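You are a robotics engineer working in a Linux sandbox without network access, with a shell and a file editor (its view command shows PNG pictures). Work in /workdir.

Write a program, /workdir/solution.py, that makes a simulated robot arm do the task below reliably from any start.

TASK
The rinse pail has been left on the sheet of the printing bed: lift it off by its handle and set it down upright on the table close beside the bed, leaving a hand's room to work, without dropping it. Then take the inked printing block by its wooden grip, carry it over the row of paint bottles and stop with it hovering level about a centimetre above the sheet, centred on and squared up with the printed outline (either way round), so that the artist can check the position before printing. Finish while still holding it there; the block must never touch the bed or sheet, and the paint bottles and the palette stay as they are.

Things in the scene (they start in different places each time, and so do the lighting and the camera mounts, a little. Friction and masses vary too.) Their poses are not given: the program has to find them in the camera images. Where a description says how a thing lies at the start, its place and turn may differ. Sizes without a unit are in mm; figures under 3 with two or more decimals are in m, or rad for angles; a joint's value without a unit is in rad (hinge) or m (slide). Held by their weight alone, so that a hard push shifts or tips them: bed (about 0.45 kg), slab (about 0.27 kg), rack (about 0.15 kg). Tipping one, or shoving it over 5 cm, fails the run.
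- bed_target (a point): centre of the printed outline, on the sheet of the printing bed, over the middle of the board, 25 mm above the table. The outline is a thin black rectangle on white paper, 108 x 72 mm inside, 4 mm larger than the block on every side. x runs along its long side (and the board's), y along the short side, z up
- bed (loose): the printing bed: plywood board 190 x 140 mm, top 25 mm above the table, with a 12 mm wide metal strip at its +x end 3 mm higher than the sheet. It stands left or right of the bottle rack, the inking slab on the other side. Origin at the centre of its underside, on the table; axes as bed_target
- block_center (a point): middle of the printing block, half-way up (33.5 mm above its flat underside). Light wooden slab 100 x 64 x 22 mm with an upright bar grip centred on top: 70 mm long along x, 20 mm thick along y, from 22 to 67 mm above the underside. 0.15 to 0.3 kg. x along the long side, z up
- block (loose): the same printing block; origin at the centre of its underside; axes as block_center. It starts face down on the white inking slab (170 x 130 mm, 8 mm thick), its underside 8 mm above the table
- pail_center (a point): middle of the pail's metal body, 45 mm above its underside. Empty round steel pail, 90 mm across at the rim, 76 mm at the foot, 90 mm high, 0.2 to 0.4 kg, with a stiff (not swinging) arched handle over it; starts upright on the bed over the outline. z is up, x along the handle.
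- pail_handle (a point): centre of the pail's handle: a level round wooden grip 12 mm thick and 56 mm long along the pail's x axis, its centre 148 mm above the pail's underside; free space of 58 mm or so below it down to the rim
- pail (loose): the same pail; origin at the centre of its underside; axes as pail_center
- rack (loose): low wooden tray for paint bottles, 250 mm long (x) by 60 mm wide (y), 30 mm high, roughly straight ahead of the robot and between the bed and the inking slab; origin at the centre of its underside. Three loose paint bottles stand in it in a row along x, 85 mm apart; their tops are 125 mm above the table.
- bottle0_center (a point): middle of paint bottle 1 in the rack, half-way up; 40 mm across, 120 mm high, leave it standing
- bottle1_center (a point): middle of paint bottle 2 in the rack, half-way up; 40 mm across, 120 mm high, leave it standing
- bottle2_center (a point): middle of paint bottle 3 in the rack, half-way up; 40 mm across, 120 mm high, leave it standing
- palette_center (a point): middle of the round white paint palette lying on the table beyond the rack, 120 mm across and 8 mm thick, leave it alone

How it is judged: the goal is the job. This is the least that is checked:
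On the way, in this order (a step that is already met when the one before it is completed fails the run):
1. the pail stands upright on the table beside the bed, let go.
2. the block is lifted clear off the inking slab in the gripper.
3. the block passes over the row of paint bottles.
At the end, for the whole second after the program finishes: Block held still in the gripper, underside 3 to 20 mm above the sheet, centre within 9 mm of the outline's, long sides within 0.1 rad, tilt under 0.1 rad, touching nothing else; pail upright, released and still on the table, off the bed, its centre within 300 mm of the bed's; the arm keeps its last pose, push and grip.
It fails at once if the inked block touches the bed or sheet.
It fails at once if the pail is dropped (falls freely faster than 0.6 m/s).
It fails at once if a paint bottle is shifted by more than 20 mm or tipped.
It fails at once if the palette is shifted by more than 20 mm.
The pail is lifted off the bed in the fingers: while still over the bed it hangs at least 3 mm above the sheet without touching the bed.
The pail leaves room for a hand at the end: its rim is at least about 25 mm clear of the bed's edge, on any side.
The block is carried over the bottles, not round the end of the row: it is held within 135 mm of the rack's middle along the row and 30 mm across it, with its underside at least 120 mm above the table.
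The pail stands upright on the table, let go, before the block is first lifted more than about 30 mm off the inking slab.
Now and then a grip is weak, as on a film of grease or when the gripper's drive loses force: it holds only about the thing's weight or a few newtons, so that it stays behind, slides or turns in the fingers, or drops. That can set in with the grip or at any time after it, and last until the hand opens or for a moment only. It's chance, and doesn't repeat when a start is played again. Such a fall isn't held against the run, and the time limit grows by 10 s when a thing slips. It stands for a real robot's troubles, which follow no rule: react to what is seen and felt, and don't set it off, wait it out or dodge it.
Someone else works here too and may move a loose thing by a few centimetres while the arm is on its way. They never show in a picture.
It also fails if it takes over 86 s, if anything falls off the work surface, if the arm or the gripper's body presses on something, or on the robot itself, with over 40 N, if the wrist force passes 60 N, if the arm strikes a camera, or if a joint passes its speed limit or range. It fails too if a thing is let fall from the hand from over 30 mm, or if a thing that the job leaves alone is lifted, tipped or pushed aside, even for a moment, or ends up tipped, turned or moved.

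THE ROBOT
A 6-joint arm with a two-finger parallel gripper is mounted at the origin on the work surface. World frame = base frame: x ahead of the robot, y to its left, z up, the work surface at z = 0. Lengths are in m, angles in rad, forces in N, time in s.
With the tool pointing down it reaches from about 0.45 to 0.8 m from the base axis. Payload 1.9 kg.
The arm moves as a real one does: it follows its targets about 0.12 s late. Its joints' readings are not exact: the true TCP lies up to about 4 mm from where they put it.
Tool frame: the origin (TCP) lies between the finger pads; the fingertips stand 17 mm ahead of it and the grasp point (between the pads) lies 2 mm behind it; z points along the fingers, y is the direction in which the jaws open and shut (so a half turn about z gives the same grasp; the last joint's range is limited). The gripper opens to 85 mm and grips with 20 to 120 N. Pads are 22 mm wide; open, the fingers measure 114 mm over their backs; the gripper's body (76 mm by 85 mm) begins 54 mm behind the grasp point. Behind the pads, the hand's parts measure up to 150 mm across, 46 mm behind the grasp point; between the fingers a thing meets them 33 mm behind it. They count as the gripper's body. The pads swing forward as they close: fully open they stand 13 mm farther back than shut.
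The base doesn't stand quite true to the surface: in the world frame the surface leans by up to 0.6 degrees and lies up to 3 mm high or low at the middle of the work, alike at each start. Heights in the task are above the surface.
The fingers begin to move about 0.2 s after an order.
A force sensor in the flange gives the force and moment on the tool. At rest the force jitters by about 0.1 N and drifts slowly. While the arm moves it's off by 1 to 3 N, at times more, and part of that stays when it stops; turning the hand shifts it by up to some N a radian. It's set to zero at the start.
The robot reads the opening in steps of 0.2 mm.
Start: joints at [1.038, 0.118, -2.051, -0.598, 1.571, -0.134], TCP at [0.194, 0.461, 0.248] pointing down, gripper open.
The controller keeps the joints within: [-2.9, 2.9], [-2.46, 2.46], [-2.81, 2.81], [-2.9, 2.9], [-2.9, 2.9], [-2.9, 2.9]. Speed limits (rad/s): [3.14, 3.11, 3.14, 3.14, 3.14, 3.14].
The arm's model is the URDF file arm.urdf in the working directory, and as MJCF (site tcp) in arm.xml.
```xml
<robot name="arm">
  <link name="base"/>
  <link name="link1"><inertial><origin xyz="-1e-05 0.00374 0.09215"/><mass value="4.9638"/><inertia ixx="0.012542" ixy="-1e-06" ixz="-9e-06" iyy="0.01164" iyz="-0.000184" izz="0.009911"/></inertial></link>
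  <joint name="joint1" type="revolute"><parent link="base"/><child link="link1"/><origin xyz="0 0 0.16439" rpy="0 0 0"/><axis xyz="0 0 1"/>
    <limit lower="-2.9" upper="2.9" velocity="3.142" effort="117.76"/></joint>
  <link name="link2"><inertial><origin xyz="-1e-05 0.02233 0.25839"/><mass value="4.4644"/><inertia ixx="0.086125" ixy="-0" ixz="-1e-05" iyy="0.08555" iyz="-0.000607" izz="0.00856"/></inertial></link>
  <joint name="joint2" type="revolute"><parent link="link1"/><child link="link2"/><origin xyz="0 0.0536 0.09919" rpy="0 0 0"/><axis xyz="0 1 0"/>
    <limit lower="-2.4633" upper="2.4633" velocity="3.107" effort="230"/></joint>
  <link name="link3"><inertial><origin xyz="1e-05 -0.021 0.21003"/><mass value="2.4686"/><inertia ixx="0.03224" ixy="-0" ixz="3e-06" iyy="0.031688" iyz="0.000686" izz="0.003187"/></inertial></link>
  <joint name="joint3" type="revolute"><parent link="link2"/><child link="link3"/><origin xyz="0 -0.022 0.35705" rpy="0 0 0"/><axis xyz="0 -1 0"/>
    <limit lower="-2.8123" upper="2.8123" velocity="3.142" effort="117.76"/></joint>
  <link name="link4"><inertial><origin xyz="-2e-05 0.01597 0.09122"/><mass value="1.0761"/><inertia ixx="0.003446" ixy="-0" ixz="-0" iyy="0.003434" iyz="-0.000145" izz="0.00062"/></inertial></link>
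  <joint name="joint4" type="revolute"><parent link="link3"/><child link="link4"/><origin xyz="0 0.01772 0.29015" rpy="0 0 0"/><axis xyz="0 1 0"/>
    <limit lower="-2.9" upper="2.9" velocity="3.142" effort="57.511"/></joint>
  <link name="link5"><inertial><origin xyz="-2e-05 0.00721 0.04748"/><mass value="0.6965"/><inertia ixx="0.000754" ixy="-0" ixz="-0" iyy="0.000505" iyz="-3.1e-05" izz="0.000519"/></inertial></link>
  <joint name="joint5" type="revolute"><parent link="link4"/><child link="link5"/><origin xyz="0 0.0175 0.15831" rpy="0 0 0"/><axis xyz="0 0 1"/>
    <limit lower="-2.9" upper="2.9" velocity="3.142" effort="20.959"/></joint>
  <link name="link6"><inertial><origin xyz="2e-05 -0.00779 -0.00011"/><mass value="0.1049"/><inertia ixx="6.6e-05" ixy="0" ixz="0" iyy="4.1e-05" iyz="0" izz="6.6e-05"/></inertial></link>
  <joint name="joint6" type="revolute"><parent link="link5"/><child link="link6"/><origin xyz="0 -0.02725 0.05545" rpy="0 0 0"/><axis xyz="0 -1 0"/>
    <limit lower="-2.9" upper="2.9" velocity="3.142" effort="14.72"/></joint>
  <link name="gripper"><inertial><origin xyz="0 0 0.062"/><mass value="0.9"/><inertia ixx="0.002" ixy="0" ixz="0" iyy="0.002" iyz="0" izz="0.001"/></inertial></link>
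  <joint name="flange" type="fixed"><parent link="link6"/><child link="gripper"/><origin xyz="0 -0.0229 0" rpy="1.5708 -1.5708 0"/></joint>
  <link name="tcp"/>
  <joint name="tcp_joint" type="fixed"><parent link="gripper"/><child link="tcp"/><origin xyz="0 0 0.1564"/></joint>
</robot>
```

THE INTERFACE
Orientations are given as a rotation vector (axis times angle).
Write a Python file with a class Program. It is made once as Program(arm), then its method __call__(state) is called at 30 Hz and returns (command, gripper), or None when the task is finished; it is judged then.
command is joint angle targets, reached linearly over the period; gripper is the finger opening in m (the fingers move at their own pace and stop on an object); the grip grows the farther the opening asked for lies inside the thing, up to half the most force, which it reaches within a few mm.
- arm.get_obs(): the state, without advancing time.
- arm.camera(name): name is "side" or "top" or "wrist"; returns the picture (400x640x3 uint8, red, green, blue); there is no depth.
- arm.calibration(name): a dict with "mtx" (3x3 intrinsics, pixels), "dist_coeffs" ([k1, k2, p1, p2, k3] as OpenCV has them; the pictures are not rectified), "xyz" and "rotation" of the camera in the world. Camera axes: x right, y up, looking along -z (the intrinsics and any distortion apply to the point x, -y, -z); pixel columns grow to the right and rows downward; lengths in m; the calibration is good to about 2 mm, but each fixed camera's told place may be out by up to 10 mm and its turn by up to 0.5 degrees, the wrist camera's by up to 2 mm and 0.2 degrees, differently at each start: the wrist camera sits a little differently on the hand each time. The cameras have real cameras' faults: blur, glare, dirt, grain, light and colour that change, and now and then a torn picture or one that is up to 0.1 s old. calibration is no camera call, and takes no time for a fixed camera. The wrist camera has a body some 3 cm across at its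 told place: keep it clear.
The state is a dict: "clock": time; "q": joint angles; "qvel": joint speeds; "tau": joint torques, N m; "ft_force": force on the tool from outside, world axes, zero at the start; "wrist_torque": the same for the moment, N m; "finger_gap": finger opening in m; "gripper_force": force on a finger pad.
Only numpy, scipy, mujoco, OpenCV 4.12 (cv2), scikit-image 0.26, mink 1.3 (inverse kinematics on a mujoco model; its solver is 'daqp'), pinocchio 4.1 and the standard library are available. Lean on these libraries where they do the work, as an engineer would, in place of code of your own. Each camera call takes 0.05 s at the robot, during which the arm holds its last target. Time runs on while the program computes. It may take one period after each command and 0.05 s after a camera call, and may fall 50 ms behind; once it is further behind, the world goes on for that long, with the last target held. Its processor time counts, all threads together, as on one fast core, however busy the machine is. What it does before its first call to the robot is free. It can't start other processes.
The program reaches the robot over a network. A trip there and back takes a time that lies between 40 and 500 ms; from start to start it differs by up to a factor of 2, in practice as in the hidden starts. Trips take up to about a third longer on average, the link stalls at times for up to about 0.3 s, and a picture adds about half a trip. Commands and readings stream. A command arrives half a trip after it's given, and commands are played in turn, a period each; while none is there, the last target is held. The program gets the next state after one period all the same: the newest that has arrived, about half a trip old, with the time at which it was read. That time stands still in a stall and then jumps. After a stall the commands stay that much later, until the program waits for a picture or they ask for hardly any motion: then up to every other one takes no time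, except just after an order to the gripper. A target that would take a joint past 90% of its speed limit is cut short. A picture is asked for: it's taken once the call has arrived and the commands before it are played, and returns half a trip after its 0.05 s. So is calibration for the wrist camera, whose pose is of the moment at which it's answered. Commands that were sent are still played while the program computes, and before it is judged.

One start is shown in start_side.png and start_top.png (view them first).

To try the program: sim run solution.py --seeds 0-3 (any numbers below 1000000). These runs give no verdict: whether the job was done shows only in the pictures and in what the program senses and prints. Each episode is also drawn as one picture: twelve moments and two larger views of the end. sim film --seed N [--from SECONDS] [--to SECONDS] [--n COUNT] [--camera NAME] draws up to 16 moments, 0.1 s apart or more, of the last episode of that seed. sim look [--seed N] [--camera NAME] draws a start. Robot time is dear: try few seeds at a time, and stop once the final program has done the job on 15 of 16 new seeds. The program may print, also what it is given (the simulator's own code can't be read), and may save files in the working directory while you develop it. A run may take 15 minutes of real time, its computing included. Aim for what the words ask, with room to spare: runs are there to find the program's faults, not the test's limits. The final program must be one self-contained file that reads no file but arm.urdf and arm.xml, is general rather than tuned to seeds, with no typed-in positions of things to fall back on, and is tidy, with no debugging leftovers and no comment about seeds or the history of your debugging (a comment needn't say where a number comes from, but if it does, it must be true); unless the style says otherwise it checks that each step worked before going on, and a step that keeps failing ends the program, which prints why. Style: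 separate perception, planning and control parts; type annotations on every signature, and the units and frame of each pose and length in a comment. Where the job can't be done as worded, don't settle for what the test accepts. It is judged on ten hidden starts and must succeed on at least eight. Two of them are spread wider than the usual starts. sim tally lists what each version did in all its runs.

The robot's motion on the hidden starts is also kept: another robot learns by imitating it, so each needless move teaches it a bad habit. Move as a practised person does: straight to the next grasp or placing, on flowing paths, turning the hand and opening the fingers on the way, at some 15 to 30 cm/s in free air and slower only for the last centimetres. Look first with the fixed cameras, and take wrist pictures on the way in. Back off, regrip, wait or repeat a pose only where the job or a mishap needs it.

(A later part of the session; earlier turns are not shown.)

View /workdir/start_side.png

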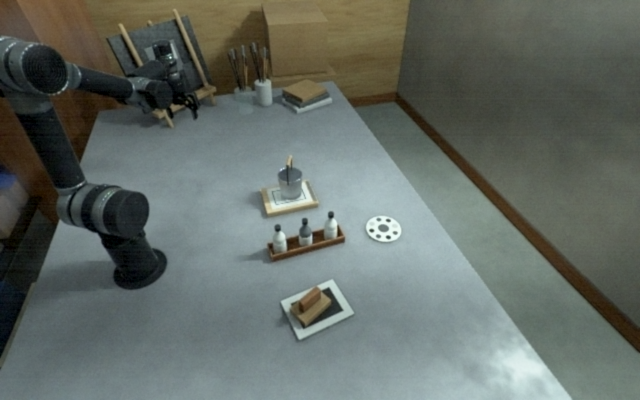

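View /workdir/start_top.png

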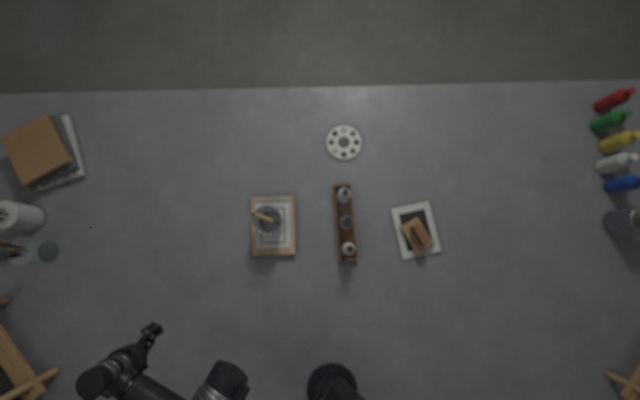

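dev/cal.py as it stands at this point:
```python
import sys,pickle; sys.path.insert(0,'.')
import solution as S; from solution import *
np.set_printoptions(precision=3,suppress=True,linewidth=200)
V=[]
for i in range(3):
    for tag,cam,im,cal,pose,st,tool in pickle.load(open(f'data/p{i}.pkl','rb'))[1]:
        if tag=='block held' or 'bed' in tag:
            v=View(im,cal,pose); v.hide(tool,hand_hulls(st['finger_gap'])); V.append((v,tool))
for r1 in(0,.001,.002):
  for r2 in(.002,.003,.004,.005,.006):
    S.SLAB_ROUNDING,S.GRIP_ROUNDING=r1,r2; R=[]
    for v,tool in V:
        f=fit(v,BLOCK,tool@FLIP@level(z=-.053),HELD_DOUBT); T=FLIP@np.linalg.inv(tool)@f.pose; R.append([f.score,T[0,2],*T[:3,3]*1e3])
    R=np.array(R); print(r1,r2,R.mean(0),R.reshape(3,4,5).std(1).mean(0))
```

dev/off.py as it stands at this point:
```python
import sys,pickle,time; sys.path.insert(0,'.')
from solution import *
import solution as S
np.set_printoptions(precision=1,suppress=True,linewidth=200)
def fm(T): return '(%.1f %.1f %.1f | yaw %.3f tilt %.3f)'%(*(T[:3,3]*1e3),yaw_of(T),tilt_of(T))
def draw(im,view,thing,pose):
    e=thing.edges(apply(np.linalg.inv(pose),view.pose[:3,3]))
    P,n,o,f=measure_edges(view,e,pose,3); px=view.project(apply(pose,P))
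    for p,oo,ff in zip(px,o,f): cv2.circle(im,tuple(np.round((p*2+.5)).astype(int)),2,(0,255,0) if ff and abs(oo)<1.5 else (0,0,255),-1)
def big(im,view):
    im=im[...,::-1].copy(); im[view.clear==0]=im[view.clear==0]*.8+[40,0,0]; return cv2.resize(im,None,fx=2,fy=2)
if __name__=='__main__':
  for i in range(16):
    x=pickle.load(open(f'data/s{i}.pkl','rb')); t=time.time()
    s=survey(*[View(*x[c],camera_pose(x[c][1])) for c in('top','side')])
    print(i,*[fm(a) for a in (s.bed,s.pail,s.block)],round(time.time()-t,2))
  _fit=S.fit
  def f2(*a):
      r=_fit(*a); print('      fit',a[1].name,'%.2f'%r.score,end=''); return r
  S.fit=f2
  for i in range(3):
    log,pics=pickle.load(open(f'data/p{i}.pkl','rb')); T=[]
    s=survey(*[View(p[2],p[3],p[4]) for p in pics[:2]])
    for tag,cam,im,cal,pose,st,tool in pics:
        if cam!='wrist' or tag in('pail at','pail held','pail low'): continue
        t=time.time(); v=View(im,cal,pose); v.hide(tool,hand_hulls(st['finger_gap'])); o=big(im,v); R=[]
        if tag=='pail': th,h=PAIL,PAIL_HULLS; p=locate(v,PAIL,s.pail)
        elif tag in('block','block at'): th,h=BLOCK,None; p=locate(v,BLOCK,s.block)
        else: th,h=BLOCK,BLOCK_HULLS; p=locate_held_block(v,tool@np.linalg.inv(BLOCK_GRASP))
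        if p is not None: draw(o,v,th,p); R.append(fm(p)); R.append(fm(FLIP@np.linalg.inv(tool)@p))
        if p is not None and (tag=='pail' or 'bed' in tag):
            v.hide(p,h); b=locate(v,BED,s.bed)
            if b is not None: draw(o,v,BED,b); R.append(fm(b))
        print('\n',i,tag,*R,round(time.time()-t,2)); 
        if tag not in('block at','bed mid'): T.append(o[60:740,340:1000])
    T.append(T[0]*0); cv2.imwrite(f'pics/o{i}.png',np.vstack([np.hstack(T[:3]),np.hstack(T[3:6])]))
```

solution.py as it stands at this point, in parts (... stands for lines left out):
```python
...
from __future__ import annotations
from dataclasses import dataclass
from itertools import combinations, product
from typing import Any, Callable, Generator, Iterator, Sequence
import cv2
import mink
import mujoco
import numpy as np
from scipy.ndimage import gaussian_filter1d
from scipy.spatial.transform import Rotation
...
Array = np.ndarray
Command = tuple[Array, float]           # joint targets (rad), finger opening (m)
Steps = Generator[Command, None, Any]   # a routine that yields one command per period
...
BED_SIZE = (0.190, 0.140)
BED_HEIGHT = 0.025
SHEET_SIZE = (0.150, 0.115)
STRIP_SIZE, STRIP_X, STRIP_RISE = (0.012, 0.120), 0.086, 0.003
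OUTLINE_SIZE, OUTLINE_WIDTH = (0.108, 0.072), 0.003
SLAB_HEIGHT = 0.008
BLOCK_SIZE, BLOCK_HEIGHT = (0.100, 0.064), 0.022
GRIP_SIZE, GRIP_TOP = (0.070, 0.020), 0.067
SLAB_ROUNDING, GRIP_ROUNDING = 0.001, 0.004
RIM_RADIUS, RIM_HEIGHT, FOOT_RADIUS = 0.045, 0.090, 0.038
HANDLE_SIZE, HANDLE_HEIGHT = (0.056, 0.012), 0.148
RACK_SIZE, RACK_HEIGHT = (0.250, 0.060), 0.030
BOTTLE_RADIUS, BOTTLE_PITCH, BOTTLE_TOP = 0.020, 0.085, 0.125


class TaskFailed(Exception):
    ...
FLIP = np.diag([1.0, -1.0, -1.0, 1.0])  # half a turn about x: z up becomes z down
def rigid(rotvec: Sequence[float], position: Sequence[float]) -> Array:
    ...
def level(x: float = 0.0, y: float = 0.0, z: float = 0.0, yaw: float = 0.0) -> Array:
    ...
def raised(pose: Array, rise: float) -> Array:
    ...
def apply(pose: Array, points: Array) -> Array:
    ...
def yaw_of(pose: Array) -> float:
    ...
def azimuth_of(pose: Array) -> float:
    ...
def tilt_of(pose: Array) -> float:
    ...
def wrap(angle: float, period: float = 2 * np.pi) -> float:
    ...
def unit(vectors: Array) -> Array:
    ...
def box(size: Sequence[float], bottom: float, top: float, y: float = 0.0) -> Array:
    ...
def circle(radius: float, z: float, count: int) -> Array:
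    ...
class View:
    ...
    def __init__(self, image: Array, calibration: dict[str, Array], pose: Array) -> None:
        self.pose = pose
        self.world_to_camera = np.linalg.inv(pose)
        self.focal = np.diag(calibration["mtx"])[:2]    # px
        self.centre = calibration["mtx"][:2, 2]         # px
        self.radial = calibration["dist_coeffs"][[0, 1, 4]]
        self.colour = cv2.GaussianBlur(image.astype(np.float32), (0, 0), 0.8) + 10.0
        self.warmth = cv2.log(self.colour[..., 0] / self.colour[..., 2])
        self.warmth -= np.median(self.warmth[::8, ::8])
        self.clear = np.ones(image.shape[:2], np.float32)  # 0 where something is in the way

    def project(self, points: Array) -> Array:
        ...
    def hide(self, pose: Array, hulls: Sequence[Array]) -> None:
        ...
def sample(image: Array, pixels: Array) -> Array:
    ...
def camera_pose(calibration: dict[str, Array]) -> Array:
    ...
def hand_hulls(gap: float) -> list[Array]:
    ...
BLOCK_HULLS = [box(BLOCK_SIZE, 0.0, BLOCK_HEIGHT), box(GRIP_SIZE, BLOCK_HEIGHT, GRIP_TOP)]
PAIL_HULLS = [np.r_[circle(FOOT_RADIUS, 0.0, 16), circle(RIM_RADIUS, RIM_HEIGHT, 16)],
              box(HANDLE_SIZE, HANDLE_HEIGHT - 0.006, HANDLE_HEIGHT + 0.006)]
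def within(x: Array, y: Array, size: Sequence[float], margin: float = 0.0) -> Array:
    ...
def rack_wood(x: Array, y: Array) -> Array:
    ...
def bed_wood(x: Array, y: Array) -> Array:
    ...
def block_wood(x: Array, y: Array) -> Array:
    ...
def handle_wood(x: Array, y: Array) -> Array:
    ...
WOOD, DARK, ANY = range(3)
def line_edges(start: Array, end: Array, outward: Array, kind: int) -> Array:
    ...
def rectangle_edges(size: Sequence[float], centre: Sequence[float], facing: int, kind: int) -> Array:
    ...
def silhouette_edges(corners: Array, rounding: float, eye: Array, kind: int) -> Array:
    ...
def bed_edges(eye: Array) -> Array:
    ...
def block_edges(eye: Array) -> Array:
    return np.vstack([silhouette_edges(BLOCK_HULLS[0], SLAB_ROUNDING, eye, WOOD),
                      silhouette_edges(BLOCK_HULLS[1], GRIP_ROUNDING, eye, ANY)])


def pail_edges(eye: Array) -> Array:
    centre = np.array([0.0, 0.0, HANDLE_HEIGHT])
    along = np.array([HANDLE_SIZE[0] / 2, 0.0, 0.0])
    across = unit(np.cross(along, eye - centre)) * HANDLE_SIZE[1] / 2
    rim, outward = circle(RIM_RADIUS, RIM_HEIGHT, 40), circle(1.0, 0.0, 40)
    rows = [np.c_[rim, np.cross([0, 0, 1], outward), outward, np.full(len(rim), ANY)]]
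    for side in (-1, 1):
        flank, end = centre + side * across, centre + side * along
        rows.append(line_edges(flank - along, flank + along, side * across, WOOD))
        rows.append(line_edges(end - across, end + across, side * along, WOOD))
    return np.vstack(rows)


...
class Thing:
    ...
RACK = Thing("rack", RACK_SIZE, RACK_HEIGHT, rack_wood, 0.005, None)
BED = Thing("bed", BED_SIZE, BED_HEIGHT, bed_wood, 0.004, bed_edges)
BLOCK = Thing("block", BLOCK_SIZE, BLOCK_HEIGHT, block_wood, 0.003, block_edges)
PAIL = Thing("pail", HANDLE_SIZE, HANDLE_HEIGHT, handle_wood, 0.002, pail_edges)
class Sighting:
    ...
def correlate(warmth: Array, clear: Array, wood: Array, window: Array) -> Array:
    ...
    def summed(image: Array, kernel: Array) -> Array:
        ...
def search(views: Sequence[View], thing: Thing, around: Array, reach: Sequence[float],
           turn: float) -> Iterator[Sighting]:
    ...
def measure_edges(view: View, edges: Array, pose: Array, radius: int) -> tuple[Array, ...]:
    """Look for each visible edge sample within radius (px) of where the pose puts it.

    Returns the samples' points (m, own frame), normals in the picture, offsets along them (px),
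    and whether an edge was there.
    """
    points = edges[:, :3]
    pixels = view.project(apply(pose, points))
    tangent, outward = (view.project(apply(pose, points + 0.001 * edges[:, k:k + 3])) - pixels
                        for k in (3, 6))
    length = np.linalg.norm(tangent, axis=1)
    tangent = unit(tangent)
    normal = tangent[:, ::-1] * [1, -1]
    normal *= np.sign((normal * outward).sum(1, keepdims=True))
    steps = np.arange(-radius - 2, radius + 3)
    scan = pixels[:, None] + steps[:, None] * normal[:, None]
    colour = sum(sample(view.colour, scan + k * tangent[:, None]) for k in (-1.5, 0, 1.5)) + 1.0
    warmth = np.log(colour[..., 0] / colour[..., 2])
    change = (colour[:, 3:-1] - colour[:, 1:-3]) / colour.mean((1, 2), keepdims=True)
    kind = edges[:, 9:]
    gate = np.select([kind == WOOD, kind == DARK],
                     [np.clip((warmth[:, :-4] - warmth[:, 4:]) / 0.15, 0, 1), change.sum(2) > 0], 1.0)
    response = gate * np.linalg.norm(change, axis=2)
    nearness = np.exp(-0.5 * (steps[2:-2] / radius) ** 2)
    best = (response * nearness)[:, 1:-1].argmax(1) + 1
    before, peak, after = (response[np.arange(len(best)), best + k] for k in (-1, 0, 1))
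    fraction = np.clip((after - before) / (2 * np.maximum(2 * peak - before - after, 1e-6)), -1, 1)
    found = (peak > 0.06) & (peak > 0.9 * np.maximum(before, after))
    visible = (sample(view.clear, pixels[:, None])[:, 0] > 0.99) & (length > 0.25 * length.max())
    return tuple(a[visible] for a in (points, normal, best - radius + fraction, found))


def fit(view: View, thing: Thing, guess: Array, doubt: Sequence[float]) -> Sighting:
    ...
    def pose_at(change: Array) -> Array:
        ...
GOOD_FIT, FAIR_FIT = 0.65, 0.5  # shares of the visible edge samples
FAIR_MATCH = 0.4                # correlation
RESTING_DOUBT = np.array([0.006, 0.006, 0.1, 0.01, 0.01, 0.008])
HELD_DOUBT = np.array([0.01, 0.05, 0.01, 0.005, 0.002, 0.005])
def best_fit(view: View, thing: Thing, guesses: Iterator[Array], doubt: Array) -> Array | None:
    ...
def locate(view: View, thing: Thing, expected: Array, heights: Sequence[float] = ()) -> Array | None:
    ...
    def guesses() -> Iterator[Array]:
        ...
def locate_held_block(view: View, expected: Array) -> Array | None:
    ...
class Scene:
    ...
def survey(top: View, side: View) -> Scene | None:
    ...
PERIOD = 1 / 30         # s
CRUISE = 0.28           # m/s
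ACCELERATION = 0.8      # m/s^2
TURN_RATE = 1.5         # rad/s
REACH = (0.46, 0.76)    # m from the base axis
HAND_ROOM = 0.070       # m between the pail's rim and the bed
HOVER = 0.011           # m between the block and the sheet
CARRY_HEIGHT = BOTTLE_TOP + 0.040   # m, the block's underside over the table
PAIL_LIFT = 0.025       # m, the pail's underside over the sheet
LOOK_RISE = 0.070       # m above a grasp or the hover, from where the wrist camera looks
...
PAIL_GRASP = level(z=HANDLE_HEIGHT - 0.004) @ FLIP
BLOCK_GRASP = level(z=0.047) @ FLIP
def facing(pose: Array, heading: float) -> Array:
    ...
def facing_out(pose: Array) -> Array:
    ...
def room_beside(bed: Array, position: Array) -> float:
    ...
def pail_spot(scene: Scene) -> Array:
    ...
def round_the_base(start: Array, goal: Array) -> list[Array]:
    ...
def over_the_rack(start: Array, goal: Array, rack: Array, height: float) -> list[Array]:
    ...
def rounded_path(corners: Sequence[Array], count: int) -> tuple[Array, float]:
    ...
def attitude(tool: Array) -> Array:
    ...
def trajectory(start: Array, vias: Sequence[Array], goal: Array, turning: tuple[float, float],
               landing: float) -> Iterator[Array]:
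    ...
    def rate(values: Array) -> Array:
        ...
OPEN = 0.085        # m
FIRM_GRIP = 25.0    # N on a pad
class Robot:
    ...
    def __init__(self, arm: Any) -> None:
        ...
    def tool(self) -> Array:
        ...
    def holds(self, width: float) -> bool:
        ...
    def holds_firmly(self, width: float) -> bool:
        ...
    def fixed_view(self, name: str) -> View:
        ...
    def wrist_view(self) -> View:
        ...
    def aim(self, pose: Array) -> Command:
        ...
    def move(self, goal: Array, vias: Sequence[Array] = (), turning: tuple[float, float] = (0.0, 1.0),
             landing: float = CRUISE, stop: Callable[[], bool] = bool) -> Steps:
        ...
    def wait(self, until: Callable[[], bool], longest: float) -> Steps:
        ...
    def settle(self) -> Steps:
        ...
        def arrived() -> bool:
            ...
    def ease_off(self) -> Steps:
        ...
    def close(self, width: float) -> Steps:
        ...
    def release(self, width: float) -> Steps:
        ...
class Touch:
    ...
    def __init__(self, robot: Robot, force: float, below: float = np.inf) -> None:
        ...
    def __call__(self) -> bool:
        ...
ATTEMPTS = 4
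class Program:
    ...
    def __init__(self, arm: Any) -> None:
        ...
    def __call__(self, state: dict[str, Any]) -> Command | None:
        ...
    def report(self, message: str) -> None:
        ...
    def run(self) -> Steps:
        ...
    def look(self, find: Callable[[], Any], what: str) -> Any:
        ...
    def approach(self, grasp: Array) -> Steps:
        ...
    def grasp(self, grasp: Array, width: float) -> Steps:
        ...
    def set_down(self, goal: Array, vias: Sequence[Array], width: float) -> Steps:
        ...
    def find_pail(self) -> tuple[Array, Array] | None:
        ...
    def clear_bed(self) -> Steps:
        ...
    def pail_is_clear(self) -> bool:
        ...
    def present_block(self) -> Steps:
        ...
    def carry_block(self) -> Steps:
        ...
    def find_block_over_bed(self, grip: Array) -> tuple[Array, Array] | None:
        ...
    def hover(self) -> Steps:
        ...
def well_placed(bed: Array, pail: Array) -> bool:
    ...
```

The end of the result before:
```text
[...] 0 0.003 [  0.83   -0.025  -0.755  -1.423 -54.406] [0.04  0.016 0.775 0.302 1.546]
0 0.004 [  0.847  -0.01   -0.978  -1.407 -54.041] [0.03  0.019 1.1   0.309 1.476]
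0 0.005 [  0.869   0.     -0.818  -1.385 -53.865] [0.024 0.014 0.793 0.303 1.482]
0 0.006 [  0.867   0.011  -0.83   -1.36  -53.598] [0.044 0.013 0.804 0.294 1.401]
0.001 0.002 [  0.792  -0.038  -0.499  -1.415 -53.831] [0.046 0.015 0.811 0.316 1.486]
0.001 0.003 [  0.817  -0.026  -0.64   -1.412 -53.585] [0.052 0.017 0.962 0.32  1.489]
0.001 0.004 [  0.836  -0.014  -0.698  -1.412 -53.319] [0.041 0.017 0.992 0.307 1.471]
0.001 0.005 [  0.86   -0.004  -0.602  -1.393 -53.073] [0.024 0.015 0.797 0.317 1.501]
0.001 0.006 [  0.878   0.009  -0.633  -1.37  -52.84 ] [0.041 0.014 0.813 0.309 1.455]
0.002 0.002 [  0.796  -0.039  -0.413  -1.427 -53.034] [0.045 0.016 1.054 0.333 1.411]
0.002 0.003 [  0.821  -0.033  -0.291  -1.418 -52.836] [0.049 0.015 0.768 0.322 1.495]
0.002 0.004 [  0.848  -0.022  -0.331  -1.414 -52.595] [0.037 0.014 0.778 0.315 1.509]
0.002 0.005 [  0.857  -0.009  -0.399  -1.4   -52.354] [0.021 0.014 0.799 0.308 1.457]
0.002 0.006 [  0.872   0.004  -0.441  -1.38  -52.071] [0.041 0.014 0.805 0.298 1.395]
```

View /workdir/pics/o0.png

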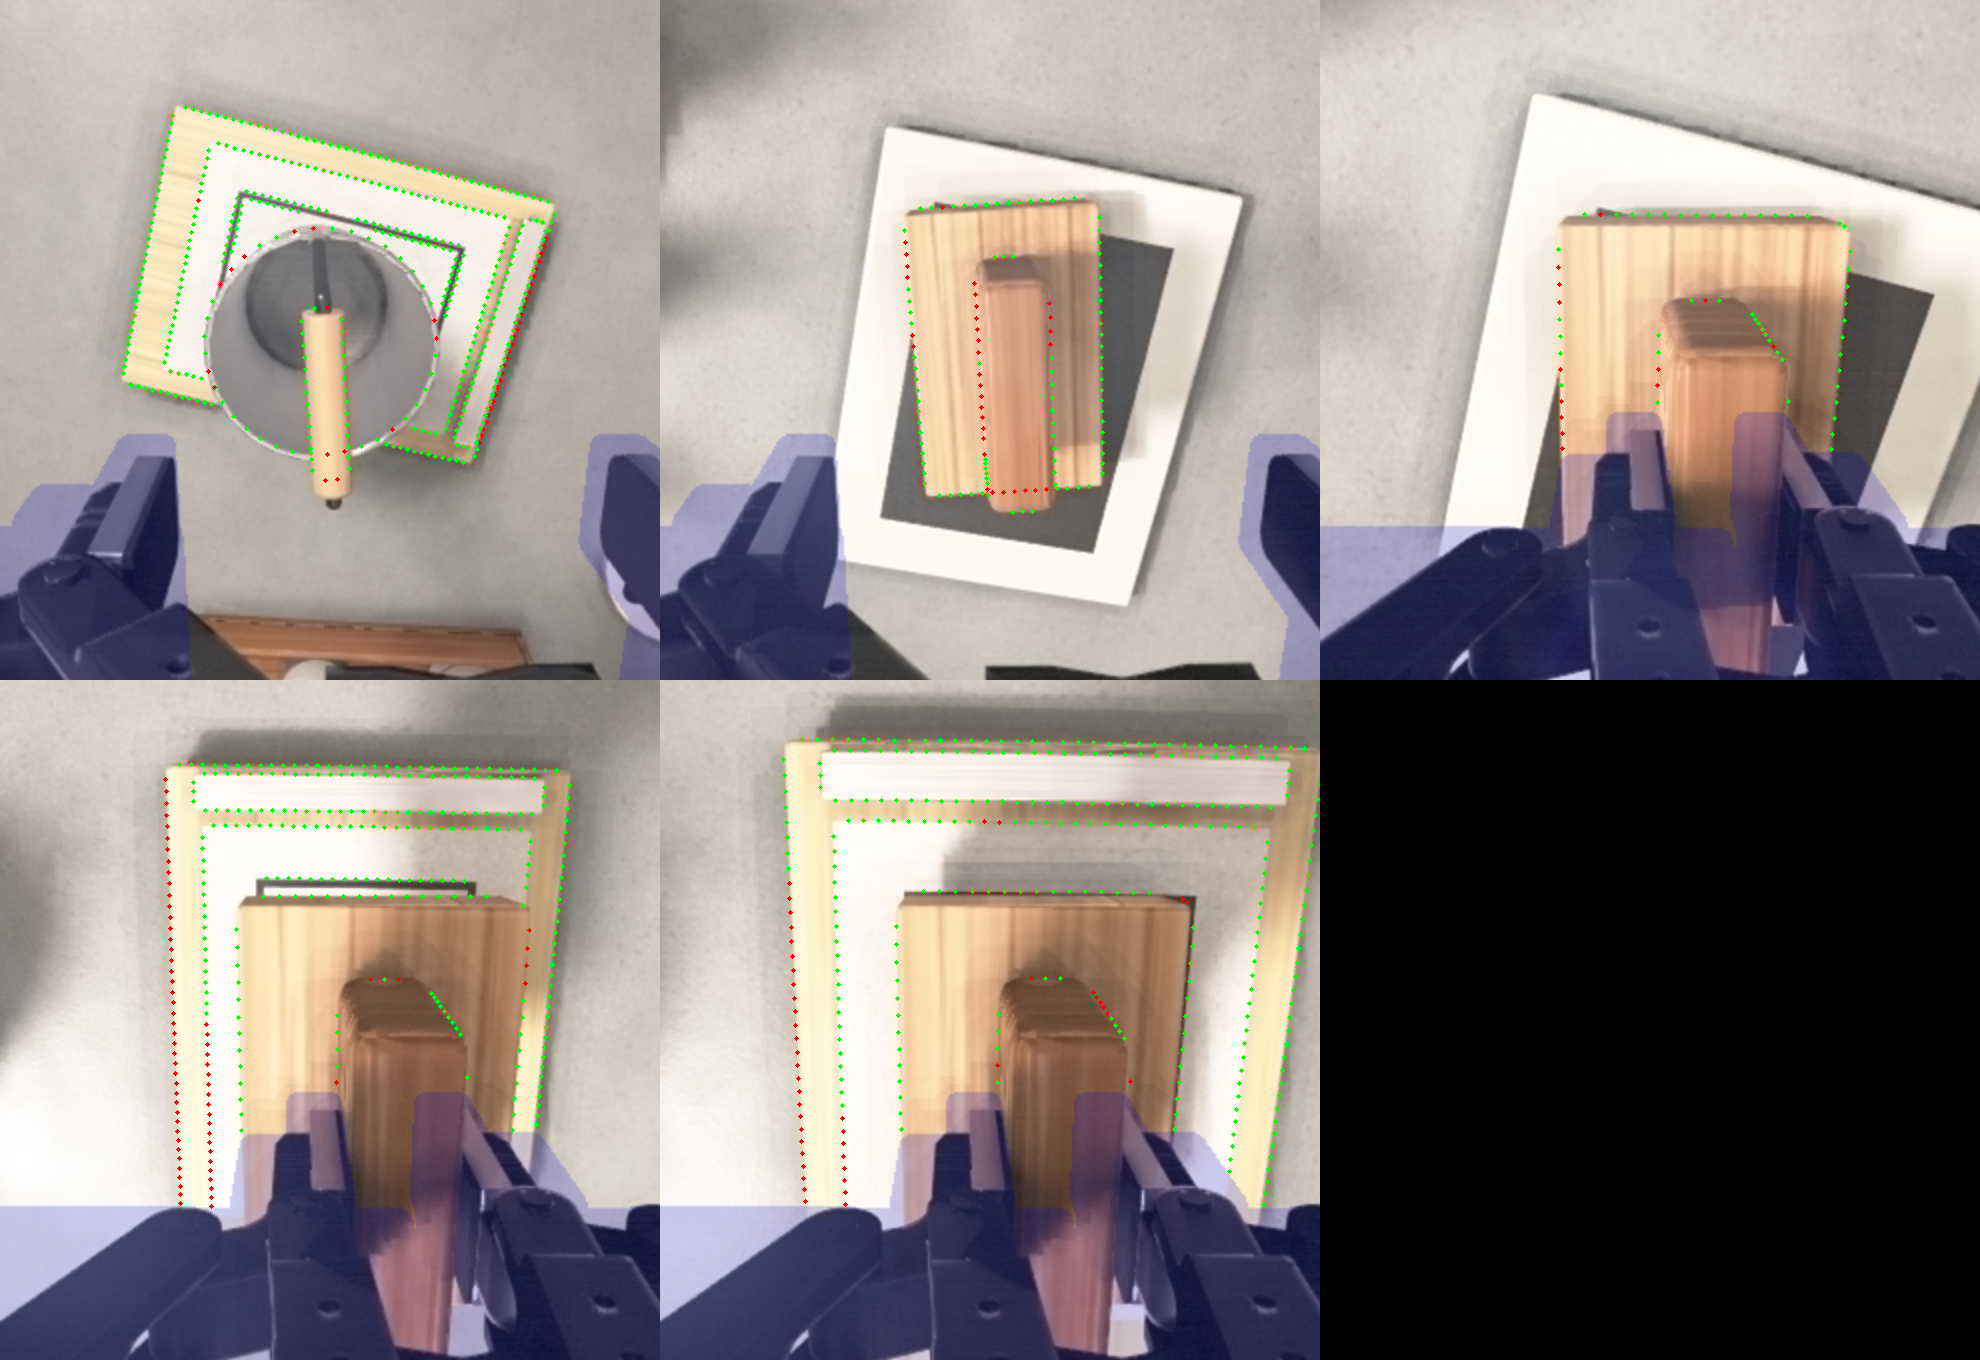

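```bash
cd /workdir; cat > dev/ed.py <<'E'
s=open('solution.py').read()
def rep(a,b):
    global s
    assert s.count(a)==1,a
    s=s.replace(a,b)
def between(a,b,new):
    global s
    i=s.index(a); j=s.index(b,i); s=s[:i]+new+s[j:]
def save(): open('solution.py','w').write(s)
E
python - <<'E'
exec(open('dev/ed.py').read())
between('''        self.colour = cv2.Gauss''','''        self.clear =''','''        colour = cv2.GaussianBlur(image.astype(np.float32), (0, 0), 0.8) + 10.0
        table_cast = np.median(colour[::8, ::8, 0] / colour[::8, ::8, 2])
        colour[..., 2] *= table_cast
        self.colour = colour
        self.warmth = cv2.log(colour[..., 0] / colour[..., 2])
''')
between('''    kind = edges[:, 9:]''','''    nearness =''','''    less_warm = np.clip((warmth[:, :-4] - warmth[:, 4:]) / 0.15, 0, 1)
    kind = edges[:, 9:]
    response = np.select([kind == WOOD, kind == DARK],
                         [1.5 * less_warm * (change[..., 2] - change[..., 0]), change.mean(2)],
                         abs(change).mean(2))
''')
rep("found = (peak > 0.06)","found = (peak > 0.035)")
rep("GRIP_ROUNDING = 0.001, 0.004","GRIP_ROUNDING = 0.001, 0.005")
rep('''        flank, end = centre + side * across, centre + side * along
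''','''        flank, end = centre + side * across, centre + side * along
        end[2] -= 0.4 * HANDLE_SIZE[1] * np.sign(side * (eye[0] - end[0]))  # the cap's outermost part
''')
rep('''    return np.vstack([silhouette_edges(BLOCK_HULLS[0], SLAB_ROUNDING, eye, WOOD),
                      silhouette_edges(BLOCK_HULLS[1], GRIP_ROUNDING, eye, ANY)])''','''    top = rectangle_edges(np.subtract(BLOCK_SIZE, SLAB_ROUNDING), (0, 0, BLOCK_HEIGHT), -1, DARK)
    creases = top[((top[:, :3] - eye) * top[:, 6:9]).sum(1) > 0.01]  # where a side face shows
    return np.vstack([silhouette_edges(BLOCK_HULLS[0], SLAB_ROUNDING, eye, WOOD), creases,
                      silhouette_edges(BLOCK_HULLS[1], GRIP_ROUNDING, eye, ANY)])''')
save()
E
sed -i 's/for i in range(16):/for i in range(0):/' dev/off.py; python dev/off.py; python dev/cal.py
```

```text
      fit pail 0.74      fit bed 0.78
 0 pail (553.4 180.1 18.1 | yaw -1.539 tilt 0.001) (-7.6 8.2 -227.4 | yaw -3.068 tilt 0.001) (561.4 181.8 -2.4 | yaw -0.282 tilt 0.004) 0.05
      fit block 0.76
 0 block (593.8 -248.7 6.8 | yaw 0.389 tilt 0.004) (-3.2 -0.0 -129.6 | yaw 0.060 tilt 0.005) 0.04
      fit block 0.72
 0 block at (594.5 -248.7 6.2 | yaw 0.393 tilt 0.006) (0.3 -0.8 -49.8 | yaw 0.004 tilt 0.006) 0.04
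      fit block 0.86
 0 block held (594.8 -250.0 6.2 | yaw 0.387 tilt 0.035) (-0.1 -2.0 -50.0 | yaw -0.002 tilt 0.036) 0.01
      fit block 0.88      fit bed 0.66
 0 bed (570.2 182.8 99.5 | yaw -0.276 tilt 0.005) (0.1 -1.7 -51.9 | yaw -0.005 tilt 0.004) (560.1 180.6 -4.5 | yaw -0.277 tilt 0.002) 0.05
      fit block 0.97      fit bed 0.75
 0 bed mid (568.8 183.4 67.3 | yaw -0.276 tilt 0.008) (-0.3 -1.7 -51.8 | yaw -0.005 tilt 0.006) (560.4 180.2 -4.3 | yaw -0.279 tilt 0.002) 0.05
      fit block 0.86      fit bed 0.81
 0 bed low (570.3 183.0 36.9 | yaw -0.273 tilt 0.017) (0.9 -1.9 -51.0 | yaw -0.002 tilt 0.017) (560.5 180.2 -4.4 | yaw -0.280 tilt 0.002) 0.05
      fit pail 0.86      fit bed 0.85
 1 pail (522.1 -248.9 13.8 | yaw 0.335 tilt 0.003) (-0.1 -15.9 -231.8 | yaw 0.005 tilt 0.002) (521.9 -242.0 -3.3 | yaw 0.276 tilt 0.003) 0.06
      fit block 0.68
 1 block (534.4 244.2 3.9 | yaw 0.355 tilt 0.003) (2.8 -8.8 -132.4 | yaw 0.027 tilt 0.003) 0.04
      fit block 0.69
 1 block at (534.5 243.6 2.5 | yaw 0.358 tilt 0.003) (-1.0 -1.1 -53.6 | yaw 0.009 tilt 0.003) 0.04
      fit block 0.67
 1 block held (534.2 245.0 6.7 | yaw 0.356 tilt 0.031) (-1.1 0.3 -49.6 | yaw 0.007 tilt 0.032) 0.01
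      fit block 0.83      fit bed 0.94
 1 bed (512.2 -231.4 96.6 | yaw 0.226 tilt 0.057) (-2.9 -0.1 -54.4 | yaw -0.002 tilt 0.058) (522.2 -242.2 -3.7 | yaw 0.277 tilt 0.001) 0.05
      fit block 0.90      fit bed 0.98
 1 bed mid (512.1 -230.8 65.7 | yaw 0.229 tilt 0.039) (-2.4 0.0 -53.5 | yaw 0.001 tilt 0.038) (522.4 -242.2 -3.6 | yaw 0.277 tilt 0.002) 0.05
      fit block 0.89      fit bed 1.00
 1 bed low (512.6 -230.5 34.8 | yaw 0.230 tilt 0.042) (-2.5 0.1 -53.3 | yaw 0.001 tilt 0.042) (522.6 -242.4 -3.5 | yaw 0.278 tilt 0.005) 0.05
      fit pail 0.88      fit bed 0.86
 2 pail (514.2 304.6 11.2 | yaw -0.446 tilt 0.006) (-14.0 -10.4 -234.5 | yaw -0.075 tilt 0.007) (531.6 309.8 -3.4 | yaw -0.240 tilt 0.003) 0.06
      fit block 0.72
 2 block (560.8 -147.4 6.4 | yaw -0.184 tilt 0.003) (-11.3 -4.7 -129.8 | yaw -0.014 tilt 0.005) 0.04
      fit block 0.71
 2 block at (561.4 -147.4 4.7 | yaw -0.180 tilt 0.003) (-0.5 -0.4 -51.3 | yaw 0.010 tilt 0.003) 0.04
      fit block 0.90
 2 block held (559.6 -147.6 7.1 | yaw -0.190 tilt 0.074) (-2.4 -0.9 -49.1 | yaw 0.001 tilt 0.075) 0.01
      fit block 0.76      fit bed 0.87
 2 bed (542.8 313.2 103.4 | yaw -0.268 tilt 0.072) (-2.2 -2.1 -47.8 | yaw 0.004 tilt 0.073) (531.6 310.6 -4.2 | yaw -0.238 tilt 0.001) 0.05
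      fit block 0.85      fit bed 0.88
 2 bed mid (541.5 313.9 67.5 | yaw -0.268 tilt 0.072) (-2.6 -1.7 -51.4 | yaw 0.003 tilt 0.070) (532.0 310.4 -4.8 | yaw -0.239 tilt 0.001) 0.05
      fit block 0.89      fit bed 0.88
 2 bed low (541.8 313.8 37.4 | yaw -0.267 tilt 0.072) (-2.5 -1.8 -50.0 | yaw 0.004 tilt 0.072) (532.1 310.5 -5.2 | yaw -0.239 tilt 0.000) 0.05
0 0.002 [  0.829   0.017  -1.716  -1.128 -53.309] [0.083 0.012 0.48  0.205 1.335]
0 0.003 [  0.847   0.019  -1.716  -1.128 -53.224] [0.079 0.011 0.43  0.203 1.376]
0 0.004 [  0.864   0.023  -1.754  -1.122 -53.161] [0.057 0.008 0.388 0.206 1.48 ]
0 0.005 [  0.869   0.026  -1.79   -1.122 -53.118] [0.044 0.008 0.368 0.205 1.458]
0 0.006 [  0.871   0.039  -1.768  -1.122 -52.788] [0.049 0.023 0.322 0.206 1.515]
0.001 0.002 [  0.804   0.024  -1.482  -1.12  -52.512] [0.068 0.016 0.519 0.204 1.424]
0.001 0.003 [  0.829   0.03   -1.504  -1.128 -52.212] [0.067 0.014 0.454 0.199 1.236]
0.001 0.004 [  0.851   0.033  -1.546  -1.112 -52.096] [0.068 0.013 0.478 0.205 1.318]
0.001 0.005 [  0.86    0.039  -1.581  -1.112 -51.947] [0.064 0.011 0.433 0.199 1.278]
0.001 0.006 [  0.881   0.04   -1.594  -1.101 -51.938] [0.049 0.008 0.366 0.201 1.455]
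0.002 0.002 [  0.771   0.04   -1.313  -1.155 -51.25 ] [0.055 0.018 0.49  0.203 1.082]
0.002 0.003 [  0.809   0.042  -1.315  -1.121 -51.235] [0.065 0.018 0.505 0.191 1.08 ]
0.002 0.004 [  0.821   0.042  -1.308  -1.114 -51.139] [0.054 0.015 0.487 0.19  1.168]
0.002 0.005 [  0.869   0.048  -1.353  -1.103 -50.957] [0.063 0.014 0.449 0.189 1.175]
0.002 0.006 [  0.879   0.053  -1.404  -1.084 -50.812] [0.056 0.012 0.446 0.199 1.314]
```

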